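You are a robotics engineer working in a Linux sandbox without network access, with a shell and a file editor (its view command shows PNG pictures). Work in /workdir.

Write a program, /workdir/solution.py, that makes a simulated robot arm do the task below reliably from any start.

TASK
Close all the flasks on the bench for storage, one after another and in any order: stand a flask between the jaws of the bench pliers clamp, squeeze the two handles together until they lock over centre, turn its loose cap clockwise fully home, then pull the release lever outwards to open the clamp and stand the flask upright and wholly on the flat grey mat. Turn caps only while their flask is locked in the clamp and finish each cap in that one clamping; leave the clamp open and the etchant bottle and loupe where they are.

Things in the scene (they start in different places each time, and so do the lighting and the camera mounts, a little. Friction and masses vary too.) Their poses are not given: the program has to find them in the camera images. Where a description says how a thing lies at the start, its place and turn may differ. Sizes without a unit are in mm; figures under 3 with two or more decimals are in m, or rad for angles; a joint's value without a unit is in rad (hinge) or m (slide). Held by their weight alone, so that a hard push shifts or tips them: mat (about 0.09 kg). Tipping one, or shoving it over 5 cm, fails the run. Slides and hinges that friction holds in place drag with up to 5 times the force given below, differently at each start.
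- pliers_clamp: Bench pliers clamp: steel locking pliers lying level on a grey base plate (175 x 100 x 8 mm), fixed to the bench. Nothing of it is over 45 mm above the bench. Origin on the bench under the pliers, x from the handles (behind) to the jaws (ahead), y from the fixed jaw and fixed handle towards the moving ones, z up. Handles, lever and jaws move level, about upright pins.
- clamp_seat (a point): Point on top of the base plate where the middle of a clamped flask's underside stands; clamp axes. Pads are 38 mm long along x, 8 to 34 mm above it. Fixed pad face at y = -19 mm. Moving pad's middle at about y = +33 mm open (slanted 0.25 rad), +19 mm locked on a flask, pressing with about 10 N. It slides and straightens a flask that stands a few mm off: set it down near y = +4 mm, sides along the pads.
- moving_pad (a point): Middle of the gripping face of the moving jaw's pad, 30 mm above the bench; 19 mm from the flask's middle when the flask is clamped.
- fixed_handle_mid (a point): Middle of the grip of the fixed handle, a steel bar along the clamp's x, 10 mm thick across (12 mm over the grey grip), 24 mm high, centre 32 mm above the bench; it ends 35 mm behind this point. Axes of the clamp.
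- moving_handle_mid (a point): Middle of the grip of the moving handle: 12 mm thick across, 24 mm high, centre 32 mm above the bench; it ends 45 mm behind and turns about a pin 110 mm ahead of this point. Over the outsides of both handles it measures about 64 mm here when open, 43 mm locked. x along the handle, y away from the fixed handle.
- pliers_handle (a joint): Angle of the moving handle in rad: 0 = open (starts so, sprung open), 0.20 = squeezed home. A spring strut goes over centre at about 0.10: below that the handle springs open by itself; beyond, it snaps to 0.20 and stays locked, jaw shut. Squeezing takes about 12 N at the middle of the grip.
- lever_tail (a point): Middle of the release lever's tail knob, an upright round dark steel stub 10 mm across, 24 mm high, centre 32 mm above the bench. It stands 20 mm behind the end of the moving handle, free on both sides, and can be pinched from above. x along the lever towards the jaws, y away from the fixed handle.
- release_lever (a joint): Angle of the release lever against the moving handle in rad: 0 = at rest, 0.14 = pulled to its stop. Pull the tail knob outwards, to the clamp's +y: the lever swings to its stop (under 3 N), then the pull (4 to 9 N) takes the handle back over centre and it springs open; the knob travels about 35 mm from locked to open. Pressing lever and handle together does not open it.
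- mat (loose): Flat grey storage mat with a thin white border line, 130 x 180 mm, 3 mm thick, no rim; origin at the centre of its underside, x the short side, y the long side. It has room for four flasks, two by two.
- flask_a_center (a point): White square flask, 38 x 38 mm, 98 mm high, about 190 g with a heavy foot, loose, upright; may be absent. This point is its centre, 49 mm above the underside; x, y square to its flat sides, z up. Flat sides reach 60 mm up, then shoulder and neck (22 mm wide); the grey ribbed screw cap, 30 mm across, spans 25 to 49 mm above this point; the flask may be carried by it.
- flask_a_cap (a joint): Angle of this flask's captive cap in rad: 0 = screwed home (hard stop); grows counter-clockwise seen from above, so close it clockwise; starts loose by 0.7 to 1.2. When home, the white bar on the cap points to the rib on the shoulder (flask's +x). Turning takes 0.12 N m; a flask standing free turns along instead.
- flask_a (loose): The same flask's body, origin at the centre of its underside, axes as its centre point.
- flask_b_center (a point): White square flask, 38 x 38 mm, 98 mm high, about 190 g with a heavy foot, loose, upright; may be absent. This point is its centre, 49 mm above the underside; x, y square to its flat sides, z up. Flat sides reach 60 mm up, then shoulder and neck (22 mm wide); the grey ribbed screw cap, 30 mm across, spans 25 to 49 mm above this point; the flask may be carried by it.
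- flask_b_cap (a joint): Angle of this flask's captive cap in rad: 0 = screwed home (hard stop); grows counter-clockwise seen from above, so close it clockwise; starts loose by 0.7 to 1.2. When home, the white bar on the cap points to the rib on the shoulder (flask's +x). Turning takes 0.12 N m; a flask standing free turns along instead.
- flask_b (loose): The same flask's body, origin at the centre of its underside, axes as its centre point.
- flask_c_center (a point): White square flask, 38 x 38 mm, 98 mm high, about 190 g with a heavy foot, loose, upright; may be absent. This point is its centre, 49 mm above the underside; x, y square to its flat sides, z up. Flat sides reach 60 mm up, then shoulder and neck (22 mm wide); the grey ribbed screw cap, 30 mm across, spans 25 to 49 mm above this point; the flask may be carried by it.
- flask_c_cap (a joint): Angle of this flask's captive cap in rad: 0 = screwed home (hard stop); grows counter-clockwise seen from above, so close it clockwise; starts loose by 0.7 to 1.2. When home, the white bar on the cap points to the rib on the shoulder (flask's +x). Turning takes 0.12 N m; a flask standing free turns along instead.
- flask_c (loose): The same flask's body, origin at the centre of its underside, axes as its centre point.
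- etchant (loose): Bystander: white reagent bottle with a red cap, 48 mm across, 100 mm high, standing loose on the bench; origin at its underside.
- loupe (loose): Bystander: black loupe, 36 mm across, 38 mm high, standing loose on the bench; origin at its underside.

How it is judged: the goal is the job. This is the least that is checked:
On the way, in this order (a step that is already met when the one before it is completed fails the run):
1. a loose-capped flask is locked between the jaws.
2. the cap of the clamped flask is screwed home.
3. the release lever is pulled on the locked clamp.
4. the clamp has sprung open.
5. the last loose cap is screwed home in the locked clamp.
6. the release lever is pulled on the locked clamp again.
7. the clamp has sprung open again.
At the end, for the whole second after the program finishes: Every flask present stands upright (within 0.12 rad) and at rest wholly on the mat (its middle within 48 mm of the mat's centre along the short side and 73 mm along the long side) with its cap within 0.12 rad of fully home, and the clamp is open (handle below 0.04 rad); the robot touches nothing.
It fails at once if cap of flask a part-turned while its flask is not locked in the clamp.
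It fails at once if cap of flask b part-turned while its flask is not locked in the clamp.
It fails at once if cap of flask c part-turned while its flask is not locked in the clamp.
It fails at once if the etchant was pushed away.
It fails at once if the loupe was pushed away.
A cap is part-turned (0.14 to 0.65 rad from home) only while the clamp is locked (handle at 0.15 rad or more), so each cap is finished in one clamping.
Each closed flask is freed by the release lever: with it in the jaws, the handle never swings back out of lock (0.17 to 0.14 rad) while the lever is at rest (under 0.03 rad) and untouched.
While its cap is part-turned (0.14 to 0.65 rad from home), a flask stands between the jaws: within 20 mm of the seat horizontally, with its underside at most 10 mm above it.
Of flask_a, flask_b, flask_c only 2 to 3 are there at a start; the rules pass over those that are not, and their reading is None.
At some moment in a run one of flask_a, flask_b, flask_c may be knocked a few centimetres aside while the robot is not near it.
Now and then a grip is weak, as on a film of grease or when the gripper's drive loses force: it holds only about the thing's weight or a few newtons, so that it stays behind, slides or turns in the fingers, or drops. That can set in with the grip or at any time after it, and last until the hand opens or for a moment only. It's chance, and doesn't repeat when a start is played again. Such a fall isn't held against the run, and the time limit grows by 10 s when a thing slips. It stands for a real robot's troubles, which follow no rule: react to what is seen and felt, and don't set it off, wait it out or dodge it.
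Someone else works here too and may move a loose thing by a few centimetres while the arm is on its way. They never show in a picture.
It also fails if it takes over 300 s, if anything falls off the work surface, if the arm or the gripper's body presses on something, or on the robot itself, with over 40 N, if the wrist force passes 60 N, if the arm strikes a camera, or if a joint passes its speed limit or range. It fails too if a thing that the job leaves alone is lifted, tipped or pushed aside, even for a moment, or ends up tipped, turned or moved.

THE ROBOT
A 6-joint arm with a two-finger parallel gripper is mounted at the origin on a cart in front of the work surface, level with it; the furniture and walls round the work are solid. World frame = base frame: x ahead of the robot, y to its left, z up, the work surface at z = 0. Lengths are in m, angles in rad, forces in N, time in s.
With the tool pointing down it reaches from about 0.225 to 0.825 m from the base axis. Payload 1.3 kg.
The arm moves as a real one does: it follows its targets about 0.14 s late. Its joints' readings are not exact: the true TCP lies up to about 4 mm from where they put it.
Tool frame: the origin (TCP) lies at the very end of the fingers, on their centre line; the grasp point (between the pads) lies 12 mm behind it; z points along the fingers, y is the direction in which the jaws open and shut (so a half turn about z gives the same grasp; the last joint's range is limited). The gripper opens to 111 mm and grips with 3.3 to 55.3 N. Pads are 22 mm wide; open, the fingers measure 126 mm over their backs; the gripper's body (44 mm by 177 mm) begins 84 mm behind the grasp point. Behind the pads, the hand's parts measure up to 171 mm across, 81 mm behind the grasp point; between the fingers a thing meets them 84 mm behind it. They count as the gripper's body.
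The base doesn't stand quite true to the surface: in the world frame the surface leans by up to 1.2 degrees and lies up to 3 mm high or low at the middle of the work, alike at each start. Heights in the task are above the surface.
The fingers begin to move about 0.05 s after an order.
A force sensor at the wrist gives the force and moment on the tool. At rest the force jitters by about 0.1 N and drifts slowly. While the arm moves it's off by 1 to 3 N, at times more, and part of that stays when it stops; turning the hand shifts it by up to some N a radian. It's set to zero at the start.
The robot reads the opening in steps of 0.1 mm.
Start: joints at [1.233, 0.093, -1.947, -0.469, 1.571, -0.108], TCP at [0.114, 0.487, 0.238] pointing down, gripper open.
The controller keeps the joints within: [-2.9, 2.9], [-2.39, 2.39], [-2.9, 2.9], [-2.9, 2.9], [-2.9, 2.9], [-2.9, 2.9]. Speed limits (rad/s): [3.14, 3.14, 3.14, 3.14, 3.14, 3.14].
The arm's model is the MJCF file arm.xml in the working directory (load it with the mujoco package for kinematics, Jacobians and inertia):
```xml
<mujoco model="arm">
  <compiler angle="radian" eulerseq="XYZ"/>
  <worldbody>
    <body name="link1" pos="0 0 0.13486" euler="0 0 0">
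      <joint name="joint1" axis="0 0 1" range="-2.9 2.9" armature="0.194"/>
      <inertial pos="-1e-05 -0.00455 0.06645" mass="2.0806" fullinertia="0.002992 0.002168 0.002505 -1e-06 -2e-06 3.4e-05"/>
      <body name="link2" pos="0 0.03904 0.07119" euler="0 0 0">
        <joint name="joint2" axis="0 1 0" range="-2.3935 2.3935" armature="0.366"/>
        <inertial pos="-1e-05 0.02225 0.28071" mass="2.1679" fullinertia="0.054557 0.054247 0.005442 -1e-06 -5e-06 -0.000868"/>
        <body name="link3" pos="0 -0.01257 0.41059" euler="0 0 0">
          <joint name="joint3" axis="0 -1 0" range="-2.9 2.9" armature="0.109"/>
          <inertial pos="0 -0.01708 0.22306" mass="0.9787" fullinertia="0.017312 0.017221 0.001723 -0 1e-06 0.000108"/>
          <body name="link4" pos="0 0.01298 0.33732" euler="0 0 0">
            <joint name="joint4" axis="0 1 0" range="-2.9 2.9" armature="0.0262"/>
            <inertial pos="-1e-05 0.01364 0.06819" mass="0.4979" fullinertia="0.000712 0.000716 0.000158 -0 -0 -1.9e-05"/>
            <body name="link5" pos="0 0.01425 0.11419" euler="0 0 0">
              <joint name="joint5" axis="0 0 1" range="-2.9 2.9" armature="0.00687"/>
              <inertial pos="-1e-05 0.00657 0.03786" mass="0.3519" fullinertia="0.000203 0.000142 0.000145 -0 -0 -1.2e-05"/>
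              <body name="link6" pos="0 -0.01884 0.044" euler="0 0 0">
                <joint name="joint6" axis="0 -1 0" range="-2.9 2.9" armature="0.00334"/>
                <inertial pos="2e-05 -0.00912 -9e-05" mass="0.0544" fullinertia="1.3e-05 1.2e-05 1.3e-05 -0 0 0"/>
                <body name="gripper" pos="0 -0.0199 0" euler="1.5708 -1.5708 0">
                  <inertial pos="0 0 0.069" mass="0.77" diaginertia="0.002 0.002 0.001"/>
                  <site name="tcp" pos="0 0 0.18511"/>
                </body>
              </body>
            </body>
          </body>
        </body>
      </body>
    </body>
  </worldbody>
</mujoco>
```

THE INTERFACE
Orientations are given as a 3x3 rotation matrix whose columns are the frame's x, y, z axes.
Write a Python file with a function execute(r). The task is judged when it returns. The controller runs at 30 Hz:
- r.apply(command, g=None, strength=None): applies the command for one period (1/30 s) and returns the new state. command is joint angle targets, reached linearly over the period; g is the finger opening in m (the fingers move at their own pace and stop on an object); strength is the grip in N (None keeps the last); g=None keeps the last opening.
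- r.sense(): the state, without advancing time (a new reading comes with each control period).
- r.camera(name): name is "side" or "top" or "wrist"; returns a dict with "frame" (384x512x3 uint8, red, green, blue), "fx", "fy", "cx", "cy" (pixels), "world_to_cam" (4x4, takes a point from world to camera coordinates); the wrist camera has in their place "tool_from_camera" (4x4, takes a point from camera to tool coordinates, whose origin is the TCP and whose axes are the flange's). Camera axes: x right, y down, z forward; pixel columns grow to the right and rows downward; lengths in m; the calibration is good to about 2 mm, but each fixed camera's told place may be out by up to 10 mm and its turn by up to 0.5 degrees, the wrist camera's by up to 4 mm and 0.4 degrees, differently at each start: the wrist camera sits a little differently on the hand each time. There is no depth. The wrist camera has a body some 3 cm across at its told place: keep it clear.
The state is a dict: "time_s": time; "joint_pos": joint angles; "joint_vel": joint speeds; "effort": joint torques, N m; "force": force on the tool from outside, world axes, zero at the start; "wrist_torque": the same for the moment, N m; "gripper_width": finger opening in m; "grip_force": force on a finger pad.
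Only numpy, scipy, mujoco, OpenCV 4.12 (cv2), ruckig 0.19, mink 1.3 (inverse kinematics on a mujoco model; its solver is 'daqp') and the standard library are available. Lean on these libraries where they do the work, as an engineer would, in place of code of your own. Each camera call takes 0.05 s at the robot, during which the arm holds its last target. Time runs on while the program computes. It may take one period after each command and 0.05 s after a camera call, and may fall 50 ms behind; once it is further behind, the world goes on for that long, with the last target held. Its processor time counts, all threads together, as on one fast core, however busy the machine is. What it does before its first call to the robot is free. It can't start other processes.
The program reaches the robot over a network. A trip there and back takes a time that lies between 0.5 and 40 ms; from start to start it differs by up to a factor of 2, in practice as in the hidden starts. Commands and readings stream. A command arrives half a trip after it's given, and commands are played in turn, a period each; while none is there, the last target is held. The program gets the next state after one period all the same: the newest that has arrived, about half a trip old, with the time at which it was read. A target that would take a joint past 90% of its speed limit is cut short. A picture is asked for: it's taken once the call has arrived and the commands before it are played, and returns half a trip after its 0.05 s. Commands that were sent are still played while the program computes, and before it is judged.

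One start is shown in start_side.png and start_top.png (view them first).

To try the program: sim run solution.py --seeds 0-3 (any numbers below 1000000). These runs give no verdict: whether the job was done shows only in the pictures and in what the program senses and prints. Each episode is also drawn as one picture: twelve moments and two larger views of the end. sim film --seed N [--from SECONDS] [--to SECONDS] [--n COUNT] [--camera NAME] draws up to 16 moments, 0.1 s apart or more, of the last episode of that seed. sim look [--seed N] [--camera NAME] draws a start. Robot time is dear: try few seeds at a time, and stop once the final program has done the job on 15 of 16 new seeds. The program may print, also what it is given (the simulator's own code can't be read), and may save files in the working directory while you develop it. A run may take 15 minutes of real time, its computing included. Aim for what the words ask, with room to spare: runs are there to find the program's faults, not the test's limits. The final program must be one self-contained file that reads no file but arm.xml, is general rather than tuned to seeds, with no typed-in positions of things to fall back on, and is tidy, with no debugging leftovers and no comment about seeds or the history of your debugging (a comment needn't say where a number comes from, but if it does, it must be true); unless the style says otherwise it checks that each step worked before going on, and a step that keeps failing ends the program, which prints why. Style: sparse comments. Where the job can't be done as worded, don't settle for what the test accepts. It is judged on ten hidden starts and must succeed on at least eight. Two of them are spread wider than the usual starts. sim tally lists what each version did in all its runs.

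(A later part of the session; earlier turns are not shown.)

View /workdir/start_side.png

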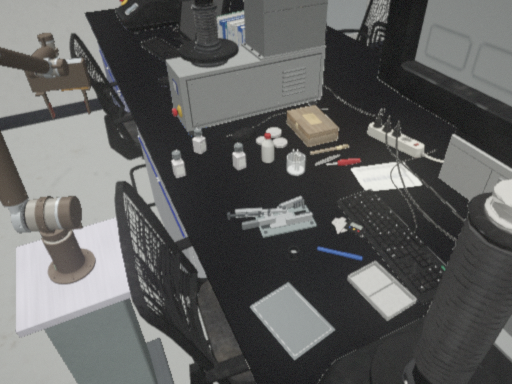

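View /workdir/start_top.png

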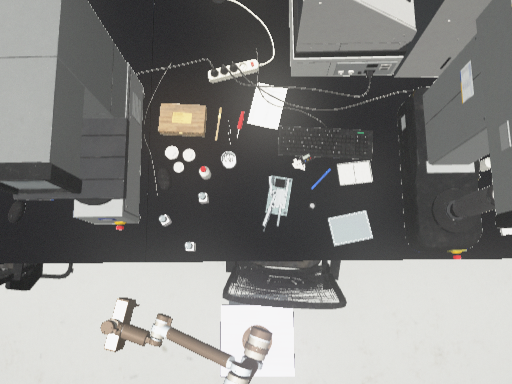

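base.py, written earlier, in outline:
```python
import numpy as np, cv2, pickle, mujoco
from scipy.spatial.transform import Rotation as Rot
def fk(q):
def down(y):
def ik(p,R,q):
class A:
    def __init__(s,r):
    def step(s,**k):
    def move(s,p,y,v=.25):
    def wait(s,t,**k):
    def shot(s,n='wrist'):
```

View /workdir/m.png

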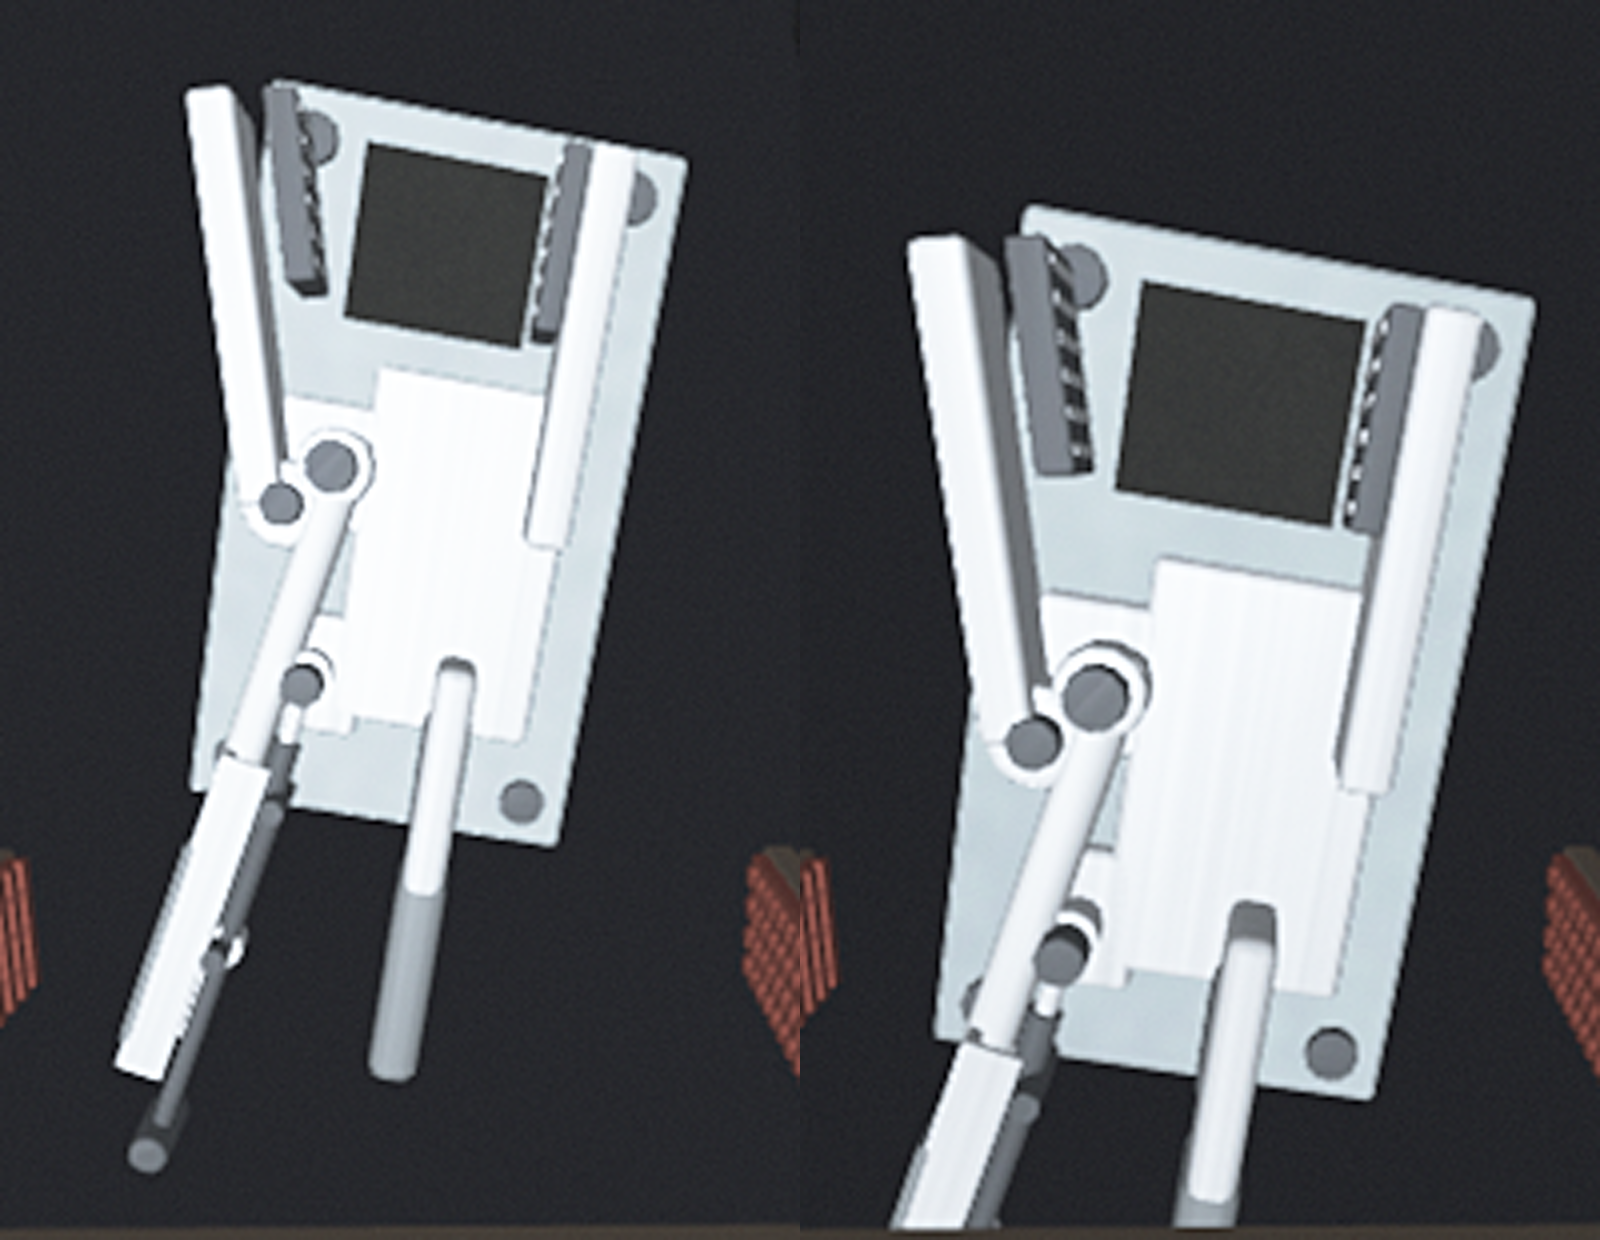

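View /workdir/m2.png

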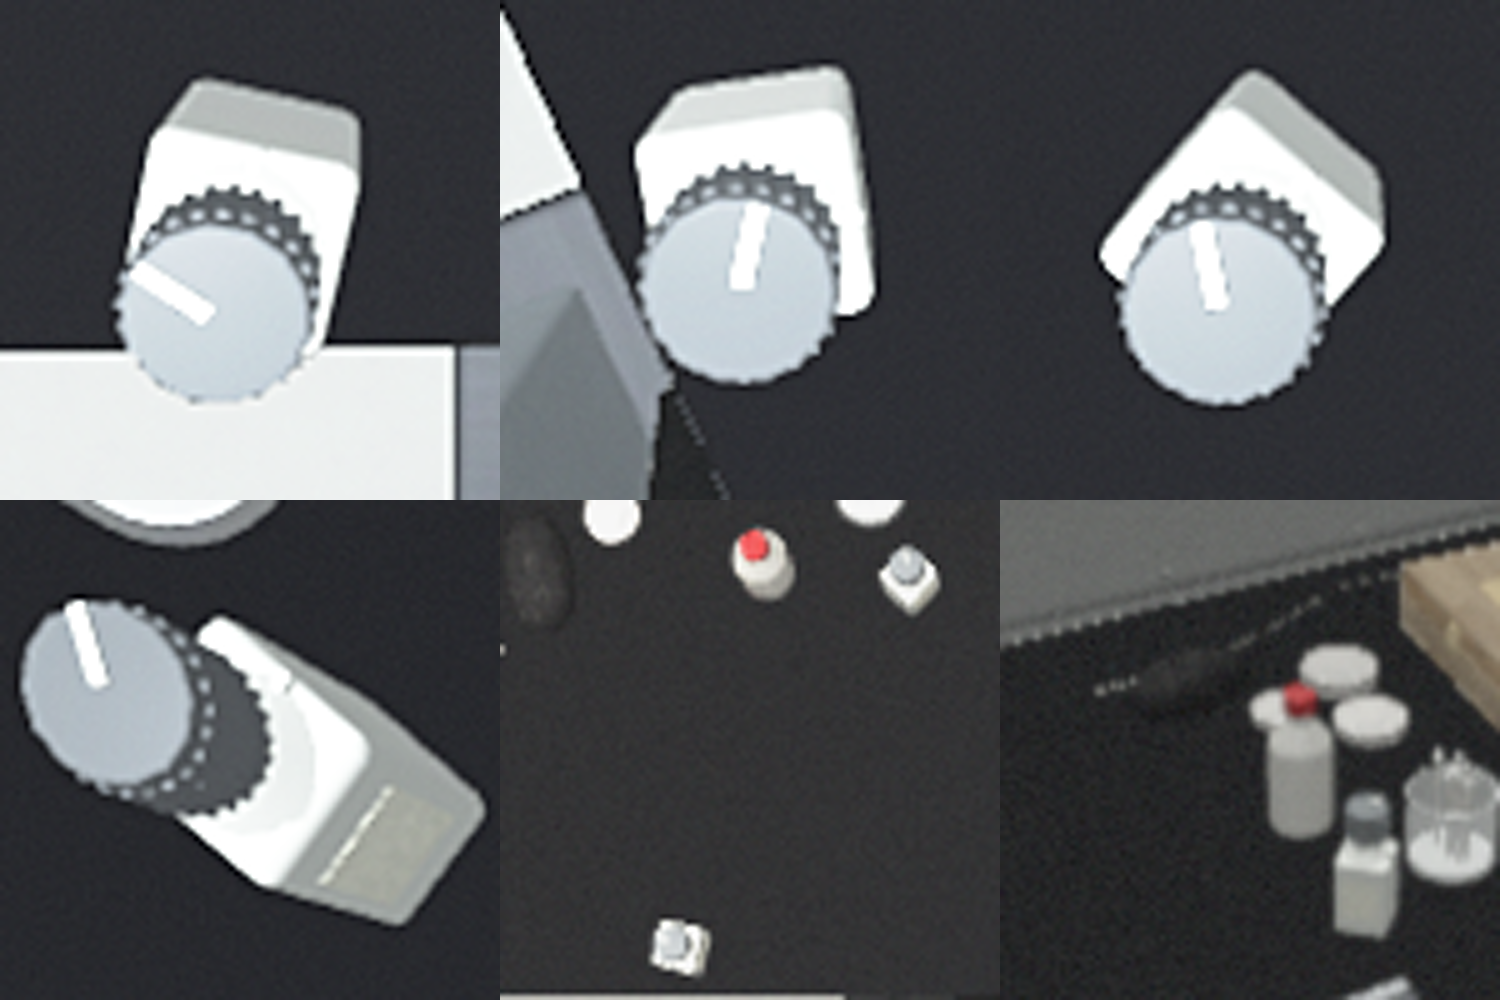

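```bash
cd /workdir; cat > cal.py <<'E'
from base import *
from scipy.optimize import least_squares
from scipy.ndimage import map_coordinates
np.set_printoptions(precision=4,suppress=True)
S=pickle.load(open('d/p1.pkl','rb'))[0];W=S[2:]
def se3(v):
    T=np.eye(4);T[:3,3]=v[:3];T[:3,:3]=Rot.from_rotvec(v[3:6]).as_matrix();return T
def proj(c,P,dc=np.zeros(6)):
    T=np.linalg.inv(fk(c['q'])@c['tool_from_camera']@se3(dc)) if 'tool_from_camera' in c else c['world_to_cam'];X=P@T[:3,:3].T+T[:3,3]
    return X[:,:2]/X[:,2:]*c['fx']+[c['cx'],c['cy']]
ap=lambda T,P:P@T[:3,:3].T+T[:3,3]
pl=np.array([[87.5,50,8],[87.5,-50,8],[-87.5,-50,8],[-87.5,50,8]])/1e3
o={6:[(272,79),(689,158),(558,848),(190,787)],8:[(228,204),(736,297),(573,1101),(134,1035)]}
px=lambda a:(np.array(a)+.5)/4-.5+[130,10]
x=least_squares(lambda v:np.concatenate([(proj(W[k],ap(se3(v),pl))-px(o[k])).ravel() for k in o]),[.58,-.08,0,0,0,-.2]);print(x.x,x.fun)
def model(g):
    cx,cy,hx,hy=g
    segs=[((87.5,25),(87.5,-48),1),((85,-50),(-85,-50),1),((-87.5,-48),(-87.5,-25),1),((-87.5,-5),(-87.5,15),1),
     ((cx+hx,cy+14),(cx+hx,cy-14),-1),((cx+14,cy-hy),(cx-14,cy-hy),-1),((cx-hx,cy-14),(cx-hx,cy+14),-1),((cx-14,cy+hy),(cx+14,cy+hy),-1)]
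    P=[];N=[]
    for a,b,s in segs:
        a=np.r_[a,8];b=np.r_[b,8];d=(b-a)/np.linalg.norm(b-a);P+=list(np.linspace(a,b,14));N+=[s*np.array([d[1],-d[0],0])]*14
    return np.array(P)/1e3,np.array(N)
T=se3(x.x)
def back(c,uv,z,T,dc=np.zeros(6)):
    C=np.linalg.inv(T)@fk(c['q'])@c['tool_from_camera']@se3(dc);d=C[:3,:3]@[(uv[0]-c['cx'])/c['fx'],(uv[1]-c['cy'])/c['fx'],1];return (C[:3,3]+d*(z-C[2,3])/d[2])*1e3
q=np.array([back(W[6],u,.008,T) for u in px([(369,142),(549,177),(520,349),(344,316)])]);print(q)
v=np.r_[x.x,np.zeros(6),q.mean(0)[:2],20,22];ks=[5,6,7,8,9,10,11]
for R in (8,5,3,2,2):
    P,N=model(v[12:]);ob=[]
    for k in ks:
        u=proj(W[k],ap(se3(v),P),v[6:12]);n=proj(W[k],ap(se3(v),P+1e-3*N),v[6:12])-u;n/=np.linalg.norm(n,axis=1)[:,None]
        t=np.arange(-R-1,R+1.01,.1);pts=u[:,None]+n[:,None]*t[:,None]
        g=map_coordinates(cv2.GaussianBlur(W[k]['frame'].mean(2),(0,0),.7),[pts[...,1],pts[...,0]],order=3,mode='nearest');g=g[:,20:]-g[:,:-20]
        i=g.argmax(1);ok=(g.max(1)>50)&(i>0)&(i<g.shape[1]-1);ob.append((u+n*t[10+i][:,None],n,ok))
    def f(v):
        P,_=model(v[12:]);return [((proj(W[k],ap(se3(v),P),v[6:12])-u)*n).sum(1)[ok] for k,(u,n,ok) in zip(ks,ob)]
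    v=least_squares(lambda v:np.r_[np.concatenate(f(v)),v[6:9]/.003,v[9:12]/.005],v,loss='soft_l1',f_scale=.5,x_scale='jac').x
    print(v,[(len(a),round(float(np.median(abs(a))),2)) for a in f(v)])
np.save('d/v.npy',v)
out=[]
for k,z in((6,44),(7,44),(9,44)):
    xs=np.arange(-260,40,.2);ys=np.arange(75,-45,-.2);X,Y=np.meshgrid(xs,ys)
    u=proj(W[k],ap(se3(v),np.c_[X.ravel()+v[12],Y.ravel(),X.ravel()*0+z]/1e3),v[6:12]).reshape(*X.shape,2).astype('f4')
    im=cv2.remap(W[k]['frame'][...,::-1].copy(),u,None,cv2.INTER_CUBIC)
    for a in range(-260,40,20):cv2.line(im,((a+260)*5,0),((a+260)*5,999),(0,160,0));cv2.putText(im,str(a),((a+260)*5,12),0,.45,(0,255,255))
    for a in range(-40,75,10):cv2.line(im,(0,(75-a)*5),(1999,(75-a)*5),(0,160,0));cv2.putText(im,str(a),(0,(75-a)*5),0,.45,(0,255,255))
    out.append(im)
cv2.imwrite('m.png',np.vstack(out))
for u in [(143,222),(146,90),(405,230),(400,110),(200,263)]:print(ground(S[0],*u,0))
E
python cal.py
```

View /workdir/m.png

```text
[ 0.5927 -0.0795 -0.0021  0.003   0.0282 -0.1688] [ 1.0603  0.6303  0.3419  0.3068  0.2047 -0.1162  0.6139  0.3471 -0.9176
 -0.4269 -0.0895 -0.3811 -0.3085  0.0278 -0.522  -0.1639]
[[ 78.2168  26.4996   8.    ]
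 [ 77.8871 -17.2665   8.    ]
 [ 37.9153 -17.2154   8.    ]
 [ 38.2403  26.8399   8.    ]]
[ 0.5956 -0.0777 -0.001   0.0194  0.0064 -0.1768 -0.0035 -0.0035 -0.0009
 -0.0022  0.0071  0.0106 58.0082  3.8287 19.9676 22.1622] [(112, 0.13), (112, 0.16), (84, 0.38), (112, 0.4), (98, 0.19), (101, 0.21), (109, 0.16)]
[ 0.5956 -0.0776 -0.001   0.0214  0.0096 -0.1773 -0.0038 -0.0036 -0.001
 -0.0027  0.008   0.0106 57.9011  3.9172 19.9658 22.0768] [(112, 0.13), (112, 0.13), (83, 0.36), (112, 0.35), (98, 0.2), (109, 0.14), (109, 0.15)]
[ 0.5956 -0.0776 -0.001   0.0223  0.0101 -0.1771 -0.0039 -0.0036 -0.001
 -0.0027  0.0081  0.0101 57.8986  3.9193 19.9686 22.0902] [(112, 0.1), (112, 0.12), (79, 0.32), (112, 0.3), (98, 0.19), (107, 0.1), (109, 0.18)]
[ 0.5956 -0.0775 -0.0011  0.021   0.0111 -0.1765 -0.004  -0.0036 -0.001
 -0.0029  0.0085  0.0096 57.8981  3.9091 19.974  22.1135] [(112, 0.1), (112, 0.11), (74, 0.33), (112, 0.29), (94, 0.18), (107, 0.1), (109, 0.15)]
[ 0.5956 -0.0775 -0.0011  0.0209  0.0109 -0.1767 -0.004  -0.0037 -0.001
 -0.0029  0.0086  0.0097 57.9018  3.9046 19.9699 22.106 ] [(112, 0.11), (112, 0.11), (74, 0.38), (112, 0.3), (94, 0.2), (107, 0.1), (109, 0.12)]
[0.5336 0.5256 0.    ]
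[1.1604 0.5352 0.    ]
[ 0.4932 -0.6409  0.    ]
[ 1.0462 -0.6481  0.    ]
[0.3503 0.2643 0.    ]
```

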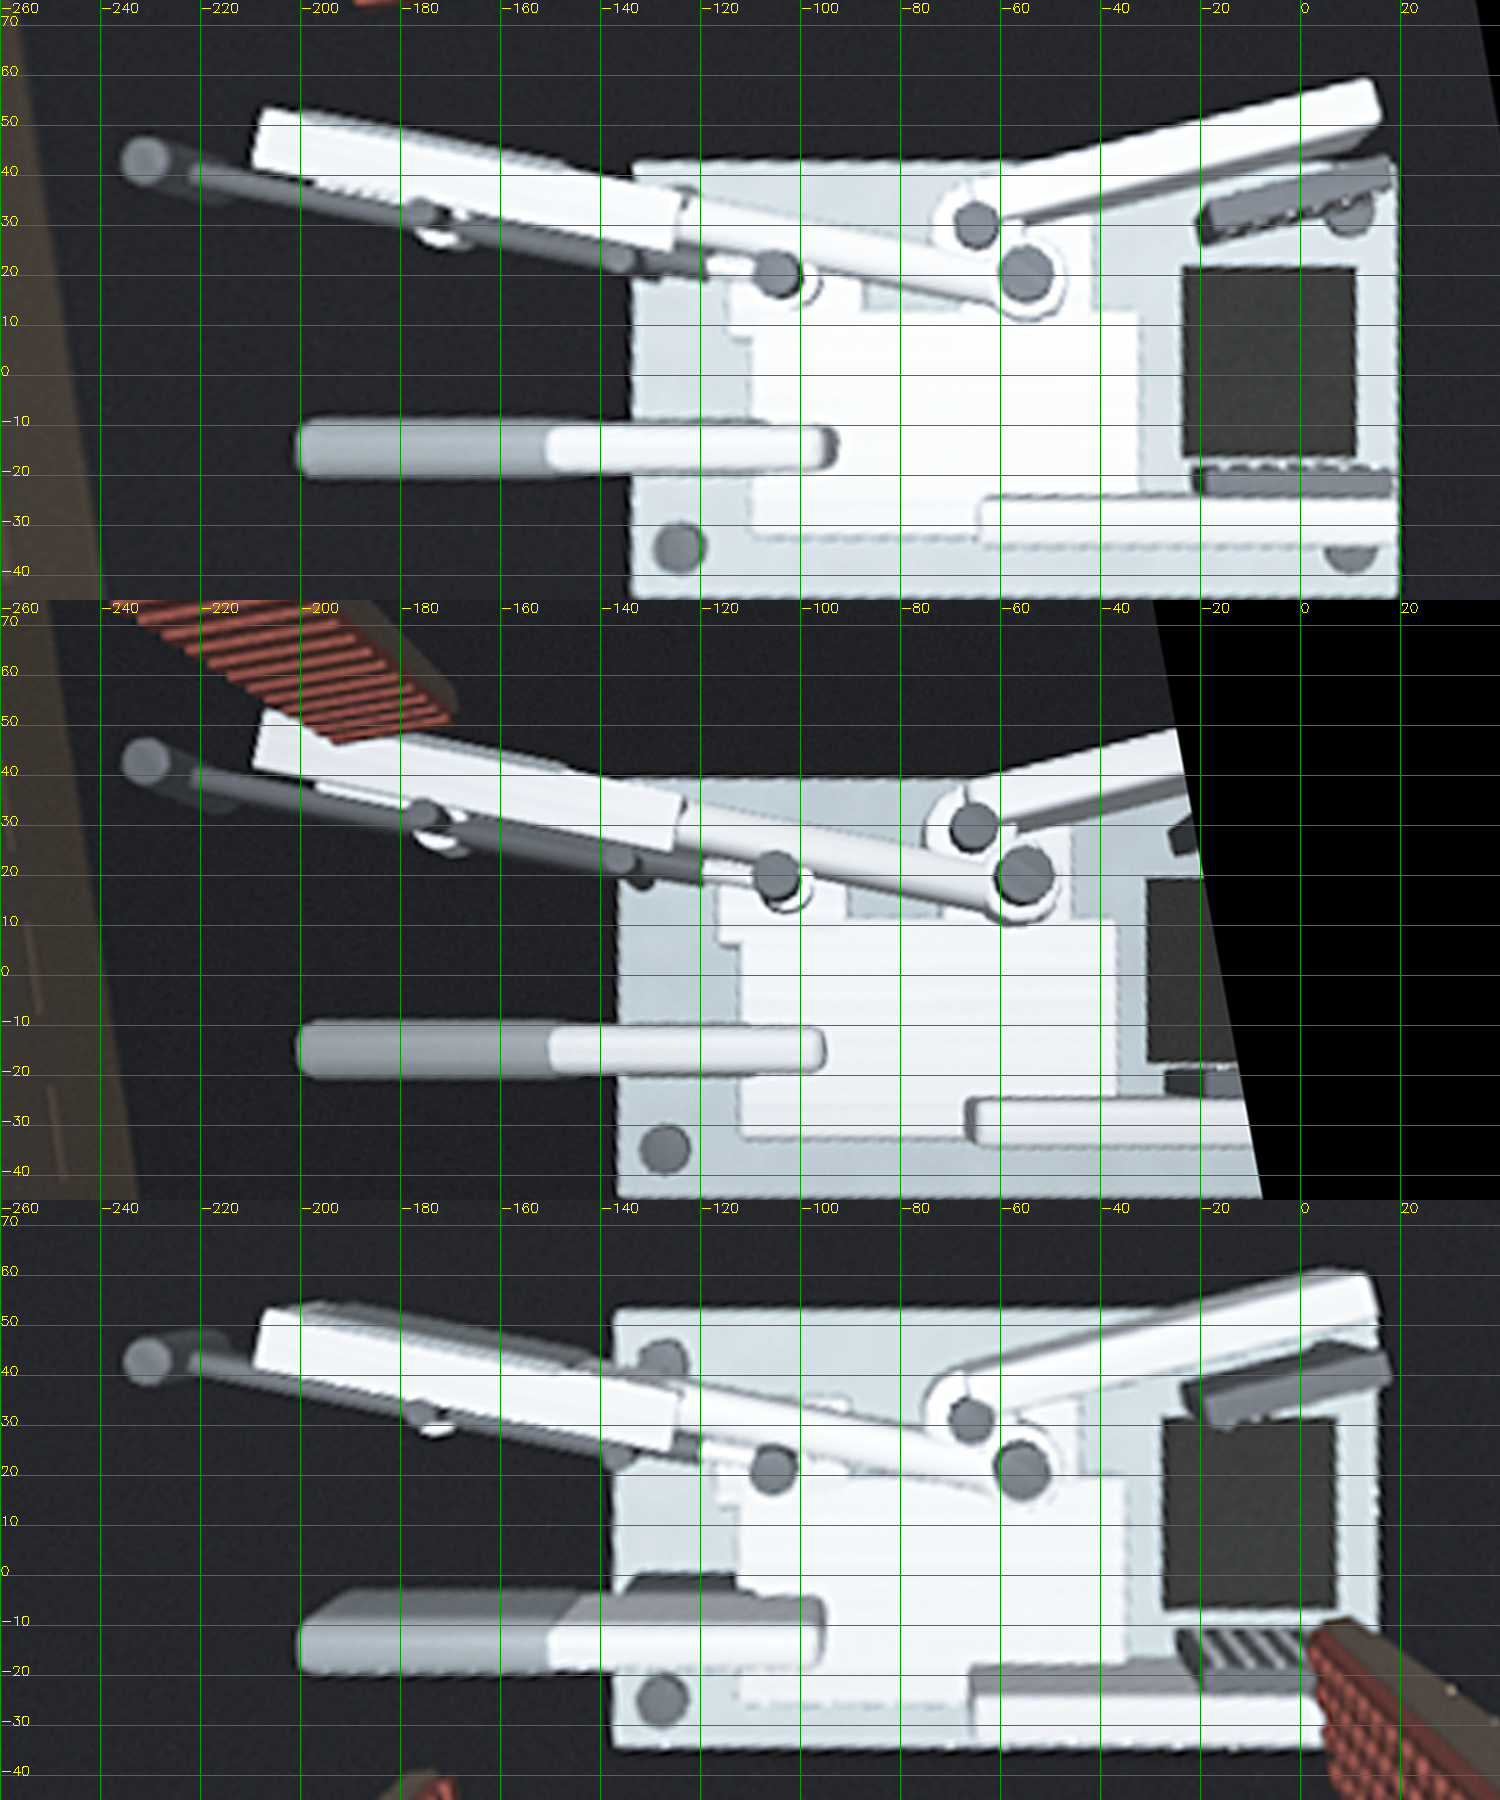

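```bash
cd /workdir; cat > a_head.py <<'E'
"""Close every flask in the pliers clamp and stand it on the mat."""
from dataclasses import dataclass

import cv2
import mujoco
import numpy as np
from scipy.ndimage import map_coordinates
from scipy.optimize import least_squares
from scipy.spatial.transform import Rotation

cv2.setNumThreads(1)

DT = 1 / 30
QUARTER = np.pi / 2
UP = np.array([0.0, 0.0, 1.0])
REACH = 0.82
AISLE = 0.47  # the hand stays within this |y|, clear of the machines on the bench
TRAVEL = 0.14  # fingertip height that clears flasks and the etchant

FLASK_HALF, FLASK_SIDE, FLASK_TOP = 0.019, 0.060, 0.098
CAP_RADIUS = 0.0146
CAP_GRIP = 0.078  # fingertip height above the underside of a flask held by its cap
CAP_OPENING = 0.056
MAT_HALF, MAT_TOP = np.array([0.065, 0.090]), 0.003

# Clamp frame: clamp axes, origin on the bench under the seat.
PLATE_TOP = 0.008
HANDLE_TOP = 0.044
HANDLE_PIN = np.array([-0.055, 0.020, 0.0])
HANDLE_GRIP_X, FIXED_HANDLE_FACE = -0.168, -0.021
LOCKED_KNOB = np.array([-0.232, 0.007])


class Trouble(Exception):
    """A step did not work."""


def wrap(angle, period=2 * np.pi):
    return (angle + period / 2) % period - period / 2


def heading(angle):
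    return np.stack([np.cos(angle), np.sin(angle), 0 * angle], -1)


def pose(position, rotvec=(0, 0, 0)):
    T = np.eye(4)
    T[:3, :3] = cv2.Rodrigues(np.array(rotvec, float))[0]
    T[:3, 3] = position
    return T


def transform(T, points):
    return np.asarray(points) @ T[:3, :3].T + T[:3, 3]


def local(T, points):
    return (np.asarray(points) - T[:3, 3]) @ T[:3, :3]


def yaw_of(T):
    return np.arctan2(T[1, 0], T[0, 0])


def apart(a, b):
    return np.linalg.norm((np.asarray(a)[..., :2] - np.asarray(b)[..., :2]), axis=-1)


E
cat > b_vis.py <<'E'
# ---------------------------------------------------------------- vision

class View:
    """A picture and the pose it was taken from."""

    def __init__(self, shot, tool=None, opening=None, mount_error=None):
        self.rgb = shot["frame"].astype(np.float32)
        self.grey = self.rgb.mean(2)
        self.focal = np.array([shot["fx"], shot["fy"]])
        self.centre = np.array([shot["cx"], shot["cy"]])
        self.clear = np.ones(self.grey.shape, np.float32)
        self.tool = tool
        if tool is None:
            self.camera = np.linalg.inv(shot["world_to_cam"])
        else:
            self.told = tool @ shot["tool_from_camera"]
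            self.camera = self.told @ mount_error
            self.hide_hand(opening)

    def hide_hand(self, opening):
        sections = ((0.013, 0.011, 0.003), (0.018, 0.020, -0.09))
        for side in (-1, 1):
            self.hide(transform(self.tool, [(x, side * (opening / 2 + y), z) for half, back, z in sections
                                            for x in (-half, half) for y in (-0.001, back)]))
        body_edge = self.project(transform(self.tool, [0.024, 0.018, -0.096]))[1]
        self.clear[int(body_edge):] = 0

    def hide(self, points):
        cv2.fillConvexPoly(self.clear, cv2.convexHull(self.project(points).round().astype(np.int32)), 0)

    def project(self, points, camera=None):
        p = local(self.camera if camera is None else camera, points)
        return p[..., :2] / p[..., 2:] * self.focal + self.centre

    def on_plane(self, pixels, plane):
        rays = np.insert((np.asarray(pixels) - self.centre) / self.focal, 2, 1, axis=-1) @ self.camera[:3, :3].T
        eye, normal = self.camera[:3, 3], plane[:3, 2]
        return eye + rays * ((plane[:3, 3] - eye) @ normal / (rays @ normal))[..., None]

    def sample(self, image, points):
        pixels = self.project(points).astype(np.float32)
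        values = cv2.remap(image, pixels.reshape(len(pixels), -1, 2), None, cv2.INTER_LINEAR)
        return values.reshape(pixels.shape[:-1] + image.shape[2:])

    def sees(self, points):
        return self.sample(self.clear, points) > 0.99

    def edges(self, points, inward, reach, image=None):
        """Nearby edge pixels that are brighter on the inward side: pixels, normals, found."""
        pixels = self.project(points)
        along = self.project(points + 1e-3 * np.cross(UP, inward)) - pixels
        normals = along[:, ::-1] * [-1, 1] / np.linalg.norm(along, axis=1, keepdims=True)
        steps = np.arange(-reach - 1, reach + 1.01, 0.125)
        rays = pixels[:, None] + normals[:, None] * steps[:, None]
        profile = map_coordinates(self.grey if image is None else image, [rays[..., 1], rays[..., 0]], order=1)
        profile = cv2.GaussianBlur(profile, (21, 1), 4, borderType=cv2.BORDER_REPLICATE)
        rise = profile[:, 16:] - profile[:, :-16]
        best = rise.argmax(1)
        found = (rise.max(1) > 14) & (best > 0) & (best < rise.shape[1] - 1) & self.sees(points)
        return pixels + normals * steps[best + 8, None], normals, found


def edge_errors(projected, edges):
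    pixels, normals, found = edges
    return ((projected - pixels) * normals).sum(1)[found]


def robust_fit(errors, start):
    return least_squares(errors, start, loss="soft_l1", f_scale=0.4, x_scale="jac", max_nfev=15).x


def outline(segments, z, count=12):
    """Points along segments (x0, y0, x1, y1 in mm) and the normals to their right."""
    points, normals = [], []
    for x0, y0, x1, y1 in np.array(segments) / 1000:
        points.append(np.linspace([x0, y0, z], [x1, y1, z], count))
        normals.append(np.tile(heading(np.arctan2(y1 - y0, x1 - x0) - QUARTER), (count, 1)))
    return np.array([np.vstack(points), np.vstack(normals)])


def box_outline(x, y, corner, z, count=12):
    a, b = x - corner, y - corner
    return outline([(x, b, x, -b), (a, -y, -a, -y), (-x, -b, -x, b), (-a, y, a, y)], z, count)


CLAMP_EDGES = np.hstack([
    outline([(30, 25, 30, -48), (27, -50, -55, -50), (-60, -50, -142, -50), (-145, -48, -145, -28),
             (20, -10, 20, 18), (-15, -18, 15, -18), (-20, 18, -20, -10), (15, 26, -15, 26)], PLATE_TOP),
    outline([(-155, -21, -195, -21), (-195, -9, -155, -9)], HANDLE_TOP - 0.002, 6)])
MAT_EDGES = box_outline(*MAT_HALF * 1000, 4, MAT_TOP, 20)
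SHOULDER_EDGES = box_outline(19, 19, 4, FLASK_SIDE)
FOOT_EDGES = box_outline(19, 19, 4, 0.001)

# Sketches from above: rectangles (x0, y0, x1, y1 in mm, brightness).
CLAMP_SKETCH = [(-145, -50, 30, 50, 1), (-20, -24, 20, 36, 0.1), (-200, -21, -145, -9, 0.8),
                (-180, 30, -145, 44, 1), (-210, 38, -180, 51, 1)]
MAT_SKETCH = [(-65, -90, 65, 90, 1)]


def plane_grid(plane, half, cell):
    ticks = np.arange(-round(half / cell), round(half / cell) + 1) * cell
    x, y = np.meshgrid(ticks, ticks)
    return transform(plane, np.stack([x, y, 0 * x], -1))


def match_sketch(view, sketch, plane, half, cell, yaws):
    """Pose, within the arm's reach on the plane, at which the picture looks most like the sketch."""
    boxes = np.array(sketch, float)
    low, high = boxes[:, :2].min(0) - 18, boxes[:, 2:4].max(0) + 18
    middle = np.append(low + high, 0) / 2000
    radius = np.linalg.norm(high - low) / 2000
    grid = plane_grid(plane, half + radius, cell)
    seen = view.sees(grid)
    image = view.sample(view.grey, grid)
    dark, bright = np.percentile(image[seen], [15, 98])
    image = ((np.clip((image - dark) / (bright - dark) * 4 - 1.4, -1, 1)) * seen).astype(np.float32)
    best = (-np.inf, None)
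    for yaw in yaws:
        xy = plane_grid(pose(middle, -yaw * UP), radius, cell)[..., :2] * 1000
        x, y = xy[..., 0], xy[..., 1]
        template = np.zeros(x.shape, np.float32)
        for x0, y0, x1, y1, value in [(*low, *high, 0), *sketch]:
            template[(x > x0) & (x < x1) & (y > y0) & (y < y1)] = 2 * value - 1
        score = cv2.matchTemplate(image, template, cv2.TM_CCORR) / np.abs(template).sum()
        rim = len(template) // 2
        places = grid[rim:-rim, rim:-rim]
        score[np.hypot(places[..., 0], places[..., 1]) > REACH + 0.03] = -1
        index = np.unravel_index(score.argmax(), score.shape)
        if score[index] > best[0]:
            T = plane @ pose([0, 0, 0], yaw * UP)
            T[:3, 3] = places[index]
            best = (score[index], T @ pose(-middle))
    return best[1]


def fit_clamp(views, guess):
    """Clamp pose and wrist camera mount error, from views with the hand turned different ways."""
    points, inward = CLAMP_EDGES
    spread = np.array([0.05, 0.05, 0.01, 0.02, 0.02, 0.5, 0.004, 0.004, 0.002, 0.004, 0.004, 0.004])

    def unpack(v):
        return guess @ pose(v[:3], v[3:6]), pose(v[6:9], v[9:])

    def errors(v):
        T, mount = unpack(v)
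        return np.concatenate([edge_errors(view.project(transform(T, points), view.told @ mount), edges)
                               for view, edges in zip(views, seen)])

    v = np.zeros(12)
    for reach in (9, 6, 3, 2):
        T, mount = unpack(v)
        for view in views:
            view.camera = view.told @ mount
        seen = [view.edges(transform(T, points), inward @ T[:3, :3].T, reach) for view in views]
        v = robust_fit(lambda v: np.append(errors(v), v / spread), v)
    return *unpack(v), np.sum(np.abs(errors(v)) < 1) / (len(views) * len(points))


def fit_mat(view, guess):
    """Mat pose near the guess, or None."""
    points, inward = MAT_EDGES
    start = match_sketch(view, MAT_SKETCH, guess, 0.09, 0.003, np.arange(-0.6, 0.61, 0.05))

    def unpack(v):
        return start @ pose(v[:3], v[3] * UP)

    def errors(v):
        return edge_errors(view.project(transform(unpack(v), points)), edges)

    v = np.zeros(4)
    for reach in (8, 4, 2):
        T = unpack(v)
        edges = view.edges(transform(T, points), inward @ T[:3, :3].T, reach)
        v = robust_fit(lambda v: np.append(errors(v), v / [0.05, 0.05, 0.004, 0.5]), v)
    return unpack(v) if np.sum(np.abs(errors(v)) < 1) > 0.45 * len(points) else None


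def handle_angle(view, clamp):
    """Angle of the moving handle, from where its bright top lies."""
    x = np.linspace(-0.152, -0.105, 16)
    strips = np.array([[(a, y - 0.004, HANDLE_TOP) for a in x] for y in (-0.004, 0, 0.004, 0.011)])
    angles = np.arange(-0.04, 0.245, 0.005)
    scores = [view.sample(view.grey, transform(clamp @ pose(HANDLE_PIN, (angle - 0.2) * UP), strips)).mean(1)
              @ [1, 1, 1, -1.5] for angle in angles]
    return angles[np.array(scores) > max(scores) - 0.08 * np.ptp(scores)].mean()


@dataclass
class Flask:
    frame: np.ndarray  # at the underside, x square to a side
    bar: float  # world heading of the bar on the cap

    @property
    def position(self):
        return self.frame[:3, 3]

    @property
    def looseness(self):
        return cap_angle(self.bar, yaw_of(self.frame))


def cap_angle(bar, side):
    """A cap is less than a quarter turn loose, so any side of the flask serves as its zero."""
    return (bar - side + 0.2) % QUARTER - 0.2


def read_bar(view, top):
    """Heading of the white bar if a plain grey disc with one bar lies at this pose, else None."""
    angles = np.radians(np.arange(0, 360, 3))
    points = transform(top, heading(angles)[:, None] * np.linspace(0.006, 0.012, 7)[:, None])
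    seen = view.sees(points).all(1)
    if seen.mean() < 0.75:
        return None
    rgb = view.sample(view.rgb, points)
    colour = np.median(rgb[seen], (0, 1))
    ring = np.where(seen, rgb[..., 0].mean(1) - colour[0], 0)
    peak = cv2.blur(np.tile(ring, 3)[None], (7, 1))[0, 120:240].argmax()
    offset = wrap(angles - angles[peak])
    rest = np.abs(rgb[seen & (np.abs(offset) > 0.6)][..., 0] - colour[0])
    if colour.min() < 50 or np.ptp(colour) > 0.3 * colour.max() or ring[peak] < 4 + 2 * np.percentile(rest, 90):
        return None
    weight = np.clip(ring - 0.3 * ring[peak], 0, None) * (np.abs(offset) < 0.6)
    return yaw_of(top) + angles[peak] + weight @ offset / weight.sum()


def find_caps(view, plane, half):
    """Poses of the cap tops that lie in the plane, within `half` of its origin."""
    grid = plane_grid(plane, half, 0.001)
    image = cv2.GaussianBlur(view.sample(view.grey, grid), (0, 0), 0.9)
    slope = cv2.Sobel(image, cv2.CV_32F, 1, 0) + 1j * cv2.Sobel(image, cv2.CV_32F, 0, 1)
    direction = slope ** 2 / (np.abs(slope) ** 2 + 20 ** 2)
    x, y = np.meshgrid(np.arange(-18, 19), np.arange(-18, 19))
    ring = np.exp(-0.5 * ((np.hypot(x, y) - CAP_RADIUS * 1000) / 0.7) ** 2)
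    ring = ring / ring.sum() * np.exp(2j * np.arctan2(y, x))
    roundness = cv2.filter2D(direction.real, -1, ring.real) + cv2.filter2D(direction.imag, -1, ring.imag)
    peaks = (roundness > 0.33) & (roundness == cv2.dilate(roundness, np.ones((5, 5))))
    caps = []
    for place in grid[peaks][np.argsort(-roundness[peaks])]:
        top = plane.copy()
        top[:3, 3] = place
        if all(apart(place, cap[:3, 3]) > 0.025 for cap in caps) and read_bar(view, top) is not None:
            caps.append(top)
    return caps


def flask_silhouette(view, frame):
    """Points and inward normals, in the flask's frame, of the body's level edges seen against the background."""
    eye = local(frame, view.camera[:3, 3])
    facing = ((SHOULDER_EDGES[0] - eye) * SHOULDER_EDGES[1]).sum(1) > 0
    points, inward = np.where(facing[:, None], FOOT_EDGES, SHOULDER_EDGES)
    free = np.ones(len(points), bool)
    for z in (0.074, 0.086, FLASK_TOP):
        crossing = points + (eye - points) * ((z - points[:, 2]) / (eye[2] - points[:, 2]))[:, None]
        free &= apart(crossing, [0, 0]) > 0.0175
    return points[free], inward[free]


def fit_flask(view, top, with_body=True):
    """Flask under a cap that was found at `top`."""
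    start = top @ pose(-FLASK_TOP * UP)

    def unpack(v):
        return start @ pose(v[:3], v[3] * UP)

    def contrast(yaw):
        T = unpack([0, 0, 0, yaw])
        points, inward = flask_silhouette(view, T)
        inner, outer = (view.sample(view.grey, transform(T, points + d * inward)) for d in (0.0015, -0.0015))
        return np.mean(np.clip(inner - outer, -60, 60) * view.sees(transform(T, points)))

    def errors(v):
        return np.concatenate([edge_errors(view.project(transform(unpack(v), points)), edges)
                               for points, edges in seen] + [(v - first) / [0.01, 0.01, 0.004, 0.3]])

    spokes = heading(np.linspace(0, 2 * np.pi, 60, endpoint=False))
    colour = np.median(view.sample(view.rgb, transform(top, 0.009 * spokes)), 0)
    likeness = -np.minimum(np.abs(view.rgb - colour).sum(2), 400)
    rim = CAP_RADIUS * spokes + FLASK_TOP * UP
    v = first = np.array([0, 0, 0, max(np.arange(0, QUARTER, 0.04), key=contrast) if with_body else 0])
    for reach in (2.5, 1.5):
        T = unpack(v)
        parts = [(rim, -spokes, likeness)] + [(*flask_silhouette(view, T), None)] * with_body
        seen = [(points, view.edges(transform(T, points), inward @ T[:3, :3].T, reach, image))
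                for points, inward, image in parts]
        v = robust_fit(errors, v)
    bar = read_bar(view, unpack(v) @ pose(FLASK_TOP * UP))
    return Flask(unpack(v), read_bar(view, top) if bar is None else bar)


E
cat a_head.py b_vis.py > vis.py; cat > t1.py <<'E'
from vis import *
import pickle,base,time
np.set_printoptions(precision=4,suppress=True)
S=pickle.load(open('d/p1.pkl','rb'))[0];W=S[2:15]
t=time.time();top=View(S[0])
cl=match_sketch(top,CLAMP_SKETCH,pose([.55,0,.015]),.55,.005,np.arange(-np.pi,np.pi,.09));print(cl[:3,3],yaw_of(cl),time.time()-t)
mt=match_sketch(top,MAT_SKETCH,pose([.55,0,0]),.55,.005,np.arange(-QUARTER,QUARTER,.09));print(mt[:3,3],yaw_of(mt),time.time()-t)
V=[View(c,base.fk(c['q']),.111,np.eye(4)) for c in W]
cl[2,3]=.008
cl=match_sketch(V[6],CLAMP_SKETCH,cl,.05,.002,np.arange(-.2,.21,.025))@pose([0,0,-.008]);print(cl[:3,3],yaw_of(cl),time.time()-t)
for ks in ([6],[6,9,10],[6,8,9,10]):
    cl,mo,q=fit_clamp([V[k] for k in ks],cl);print(cl[:3,3],yaw_of(cl),cl[:3,2],mo[:3,3],q,time.time()-t)
V=[View(c,base.fk(c['q']),.111,mo) for c in W]
print([handle_angle(V[k],cl) for k in (5,6,9)])
mt[:3,:3]=cl[:3,:3]@pose([0,0,0],UP*(yaw_of(mt)-yaw_of(cl)))[:3,:3]
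for k in (5,12):
    m=fit_mat(V[k],mt);print(m[:3,3],yaw_of(m),local(cl,m[:3,3]))
for k,v in enumerate(V):
    t=time.time();pl=cl@pose([*local(cl,v.camera[:3,3])[:2],.098])
    for c in find_caps(v,pl,.3):
        f=fit_flask(v,c);print(k,c[:3,3],f.position,local(cl,f.position)[2].round(4),yaw_of(f.frame),f.looseness,fit_flask(v,c,False).position,time.time()-t)
cv2.imwrite('m.png',(V[1].rgb[...,::-1]+60*(1-V[1].clear[...,None])*[0,1,0]))
E
python t1.py
```

View /workdir/m.png

```text
[ 0.6536 -0.0909  0.015 ] -0.1715926535897978 0.45911645889282227
[ 0.555 -0.33   0.   ] 0.13920367320510496 0.6519734859466553
[ 0.6936 -0.094   0.    ] -0.14659265358979787 0.9335236549377441
[ 0.7036 -0.1    -0.0229] -0.16918917176784634 [0.002  0.0037 1.    ] [-0.      0.0002 -0.0002] 0.32407407407407407 1.0539727210998535
[ 0.7    -0.0943  0.0005] -0.1661852394625918 [-0.0006 -0.0587  0.9983] [-0.0015 -0.0026  0.0001] 0.31790123456790126 1.2432293891906738
[ 0.6994 -0.0944  0.0024] -0.1686552628581401 [-0.0057 -0.0599  0.9982] [-0.0037 -0.0022 -0.    ] 0.32407407407407407 1.4516198635101318
[np.float64(0.03749999999999996), np.float64(0.04749999999999996), np.float64(0.05499999999999995)]
[ 0.5557 -0.3188  0.0064] 0.14313479816848615 [-0.1041 -0.2447  0.0183]
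[ 0.554  -0.3268 -0.0019] 0.14209033480708907 [-0.1043 -0.2533  0.0105]
0 [0.3893 0.2767 0.121 ] [0.3833 0.2861 0.0043] -0.019 1.1477845377952476 -0.1478546680480191 [0.3897 0.2837 0.023 ] 0.21934080123901367
3 [0.7169 0.0815 0.1112] [0.7135 0.0885 0.0047] -0.0086 0.9686610232967411 0.9091539503772286 [0.7156 0.088  0.0133] 0.2567267417907715
3 [0.7392 0.1648 0.1163] [0.7397 0.1707 0.0205] 0.002 0.3478334728248756 -0.10243237124632426 [0.74   0.1702 0.022 ] 0.3868257999420166
3 [ 0.6872 -0.039   0.1038] [ 0.6873 -0.031   0.0061] -0.0 1.0096151693593274 0.41199145663805153 [ 0.6871 -0.031   0.006 ] 0.49007177352905273
3 [ 0.8627 -0.1519  0.098 ] [ 0.8636 -0.1473 -0.0007] -0.0008 0.2197897978014121 0.5169160942291458 [ 0.8639 -0.1461  0.0004] 0.6032078266143799
3 [ 0.8342 -0.1582  0.0975] [ 0.8358 -0.1559 -0.0039] -0.0033 0.5735780376518702 0.03215006383173441 [ 0.8349 -0.1535 -0.0004] 0.706362247467041
3 [ 0.8542 -0.0826  0.1021] [ 0.8547 -0.0769  0.004 ] -0.0003 0.023818253281733624 0.5704231772879691 [ 0.8546 -0.0768  0.0044] 0.8145279884338379
4 [ 0.8319 -0.0927  0.1014] [ 0.831  -0.0847  0.0051] 0.0014 0.4767200008770661 -0.17183830062112465 [ 0.8315 -0.0853  0.0043] 0.21035218238830566
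5 [0.7086 0.0756 0.1108] [0.7099 0.0832 0.0076] -0.0055 0.857030069341319 1.093945830961043 [0.7089 0.0813 0.0129] 0.15896153450012207
5 [ 0.6482 -0.0944  0.1002] [ 0.6487 -0.0877  0.0066] 0.0041 0.4748812038976669 0.8555795093000971 [ 0.6488 -0.0877  0.006 ] 0.2530367374420166
6 [ 0.6372 -0.0798  0.101 ] [ 0.638  -0.0732  0.0008] -0.0025 0.07225920252225503 1.3462044361105572 [ 0.6378 -0.0729  0.0037] 0.19199728965759277
8 [ 0.6499 -0.0854  0.1008] [ 0.6507 -0.0801  0.0017] -0.0013 -0.08854288846786536 -0.07728927032433114 [ 0.6503 -0.0802  0.0011] 0.2091693878173828
9 [ 0.6321 -0.052   0.1027] [ 0.6354 -0.0472 -0.0052] -0.01 0.2720153614252272 0.9848527514442922 [ 0.6328 -0.0452  0.005 ] 0.2048168182373047
10 [ 0.6239 -0.1002  0.0997] [ 0.6264 -0.0926 -0.0054] -0.0075 -0.048324054711533074 -0.12610657679729181 [ 0.6241 -0.0944  0.0019] 0.2207934856414795
11 [ 0.6482 -0.1103  0.0993] [ 0.6491 -0.1038 -0.001 ] -0.0025 0.8968249595488884 0.557805723651114 [ 0.6491 -0.1048  0.0021] 0.21982455253601074
12 [ 0.6328 -0.1462  0.097 ] [ 0.6324 -0.1435  0.0017] 0.0027 1.204437574346233 0.19539644697437825 [ 0.6325 -0.1431  0.0011] 0.22008037567138672
[ WARN:0@6.109] global loadsave.cpp:1063 imwrite_ Unsupported depth image for selected encoder is fallbacked to CV_8U.
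```

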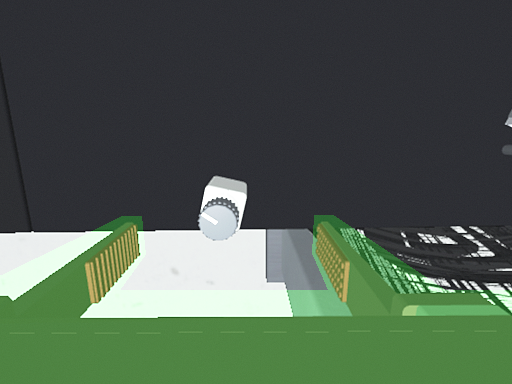

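```bash
cd /workdir; python - <<'E'
s=open('b_vis.py').read()
s=s.replace("grid = plane_grid(plane, half + radius, cell)","grid = plane_grid(plane @ pose(middle), half + radius, cell)")
s=s.replace("((0.013, 0.011, 0.003), (0.018, 0.020, -0.09))","((0.011, 0.009, 0.002), (0.014, 0.014, -0.09))").replace("[0.024, 0.018, -0.096]","[0.018, 0.018, -0.096]")
s=s.replace("colour.min() < 50","colour.min() < 90")
open('b_vis.py','w').write(s)
E
cat a_head.py b_vis.py | sed 's/^            caps.append(top)/            caps.append(top);print("   round",roundness[(grid==place).all(-1)])/' > vis.py; python t1.py
```

```text
[ 0.6536 -0.0904  0.015 ] -0.1715926535897978 0.3608856201171875
[ 0.555 -0.33   0.   ] 0.13920367320510496 0.5020246505737305
[ 0.65   -0.0877  0.    ] -0.1715926535897978 0.7150440216064453
[ 0.6497 -0.0883 -0.0023] -0.16881494468117778 [ 0.0213 -0.0228  0.9995] [-0.      0.0001 -0.0001] 1.0 0.7653324604034424
[ 0.6525 -0.0872 -0.0023] -0.17274808137639192 [ 0.0159 -0.0322  0.9994] [-0.0009 -0.0026 -0.0001] 0.8950617283950617 0.8695175647735596
[ 0.6524 -0.0883 -0.0028] -0.1844460765169646 [ 0.0154 -0.0273  0.9995] [-0.0026 -0.0049 -0.0001] 0.8912037037037037 0.9866018295288086
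[np.float64(-0.005000000000000018), np.float64(0.002499999999999978), np.float64(-0.012500000000000016)]
[ 0.5527 -0.3224 -0.0002] 0.13063910811285664 [-0.0551 -0.2483  0.0075]
[ 0.5545 -0.3269 -0.0023] 0.13321917581139728 [-0.0524 -0.2524  0.0056]
   round [0.738]
0 [0.386  0.2791 0.1094] [0.3807 0.2838 0.0002] -0.0113 1.315838920598468 1.2417759816614018 [0.3853 0.2827 0.0115] 0.1629788875579834
   round [0.6991]
1 [0.3874 0.2773 0.1093] [0.382  0.2822 0.0019] -0.0096 -0.2632439378173366 1.2540656815088629 [0.3856 0.2807 0.0111] 0.15798401832580566
   round [0.7864]
2 [0.3862 0.2805 0.1094] [0.3821 0.2818 0.0019] -0.0096 1.2924332496352893 1.2374619395245336 [0.384  0.2841 0.0112] 0.157012939453125
   round [0.789]
   round [0.4586]
3 [0.7132 0.0848 0.099 ] [ 0.7094  0.0867 -0.007 ] -0.0081 0.81418003079918 0.9682872868264385 [0.7113 0.0863 0.0011] 0.2576761245727539
3 [0.7392 0.1694 0.101 ] [0.7378 0.1727 0.0029] -0.0001 0.16716931071059193 0.08767569968004357 [0.7376 0.1726 0.003 ] 0.35508203506469727
   round [0.8367]
4 [0.7128 0.0836 0.099 ] [ 0.7099  0.0863 -0.0057] -0.0068 0.8161449178080535 0.9652990262609775 [0.7121 0.0857 0.001 ] 0.2208249568939209
   round [0.941]
5 [0.7141 0.0814 0.0989] [ 0.7132  0.0856 -0.0028] -0.0038 0.8429904248775708 0.999731904549279 [0.7122 0.0835 0.0006] 0.2154707908630371
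   round [0.5541]
9 [0.672  0.0528 0.0988] [0.6704 0.0549 0.0006] -0.0003 0.06976579362801436 0.7832970273112458 [0.6708 0.0551 0.001 ] 0.15835022926330566
[ WARN:0@3.824] global loadsave.cpp:1063 imwrite_ Unsupported depth image for selected encoder is fallbacked to CV_8U.
```

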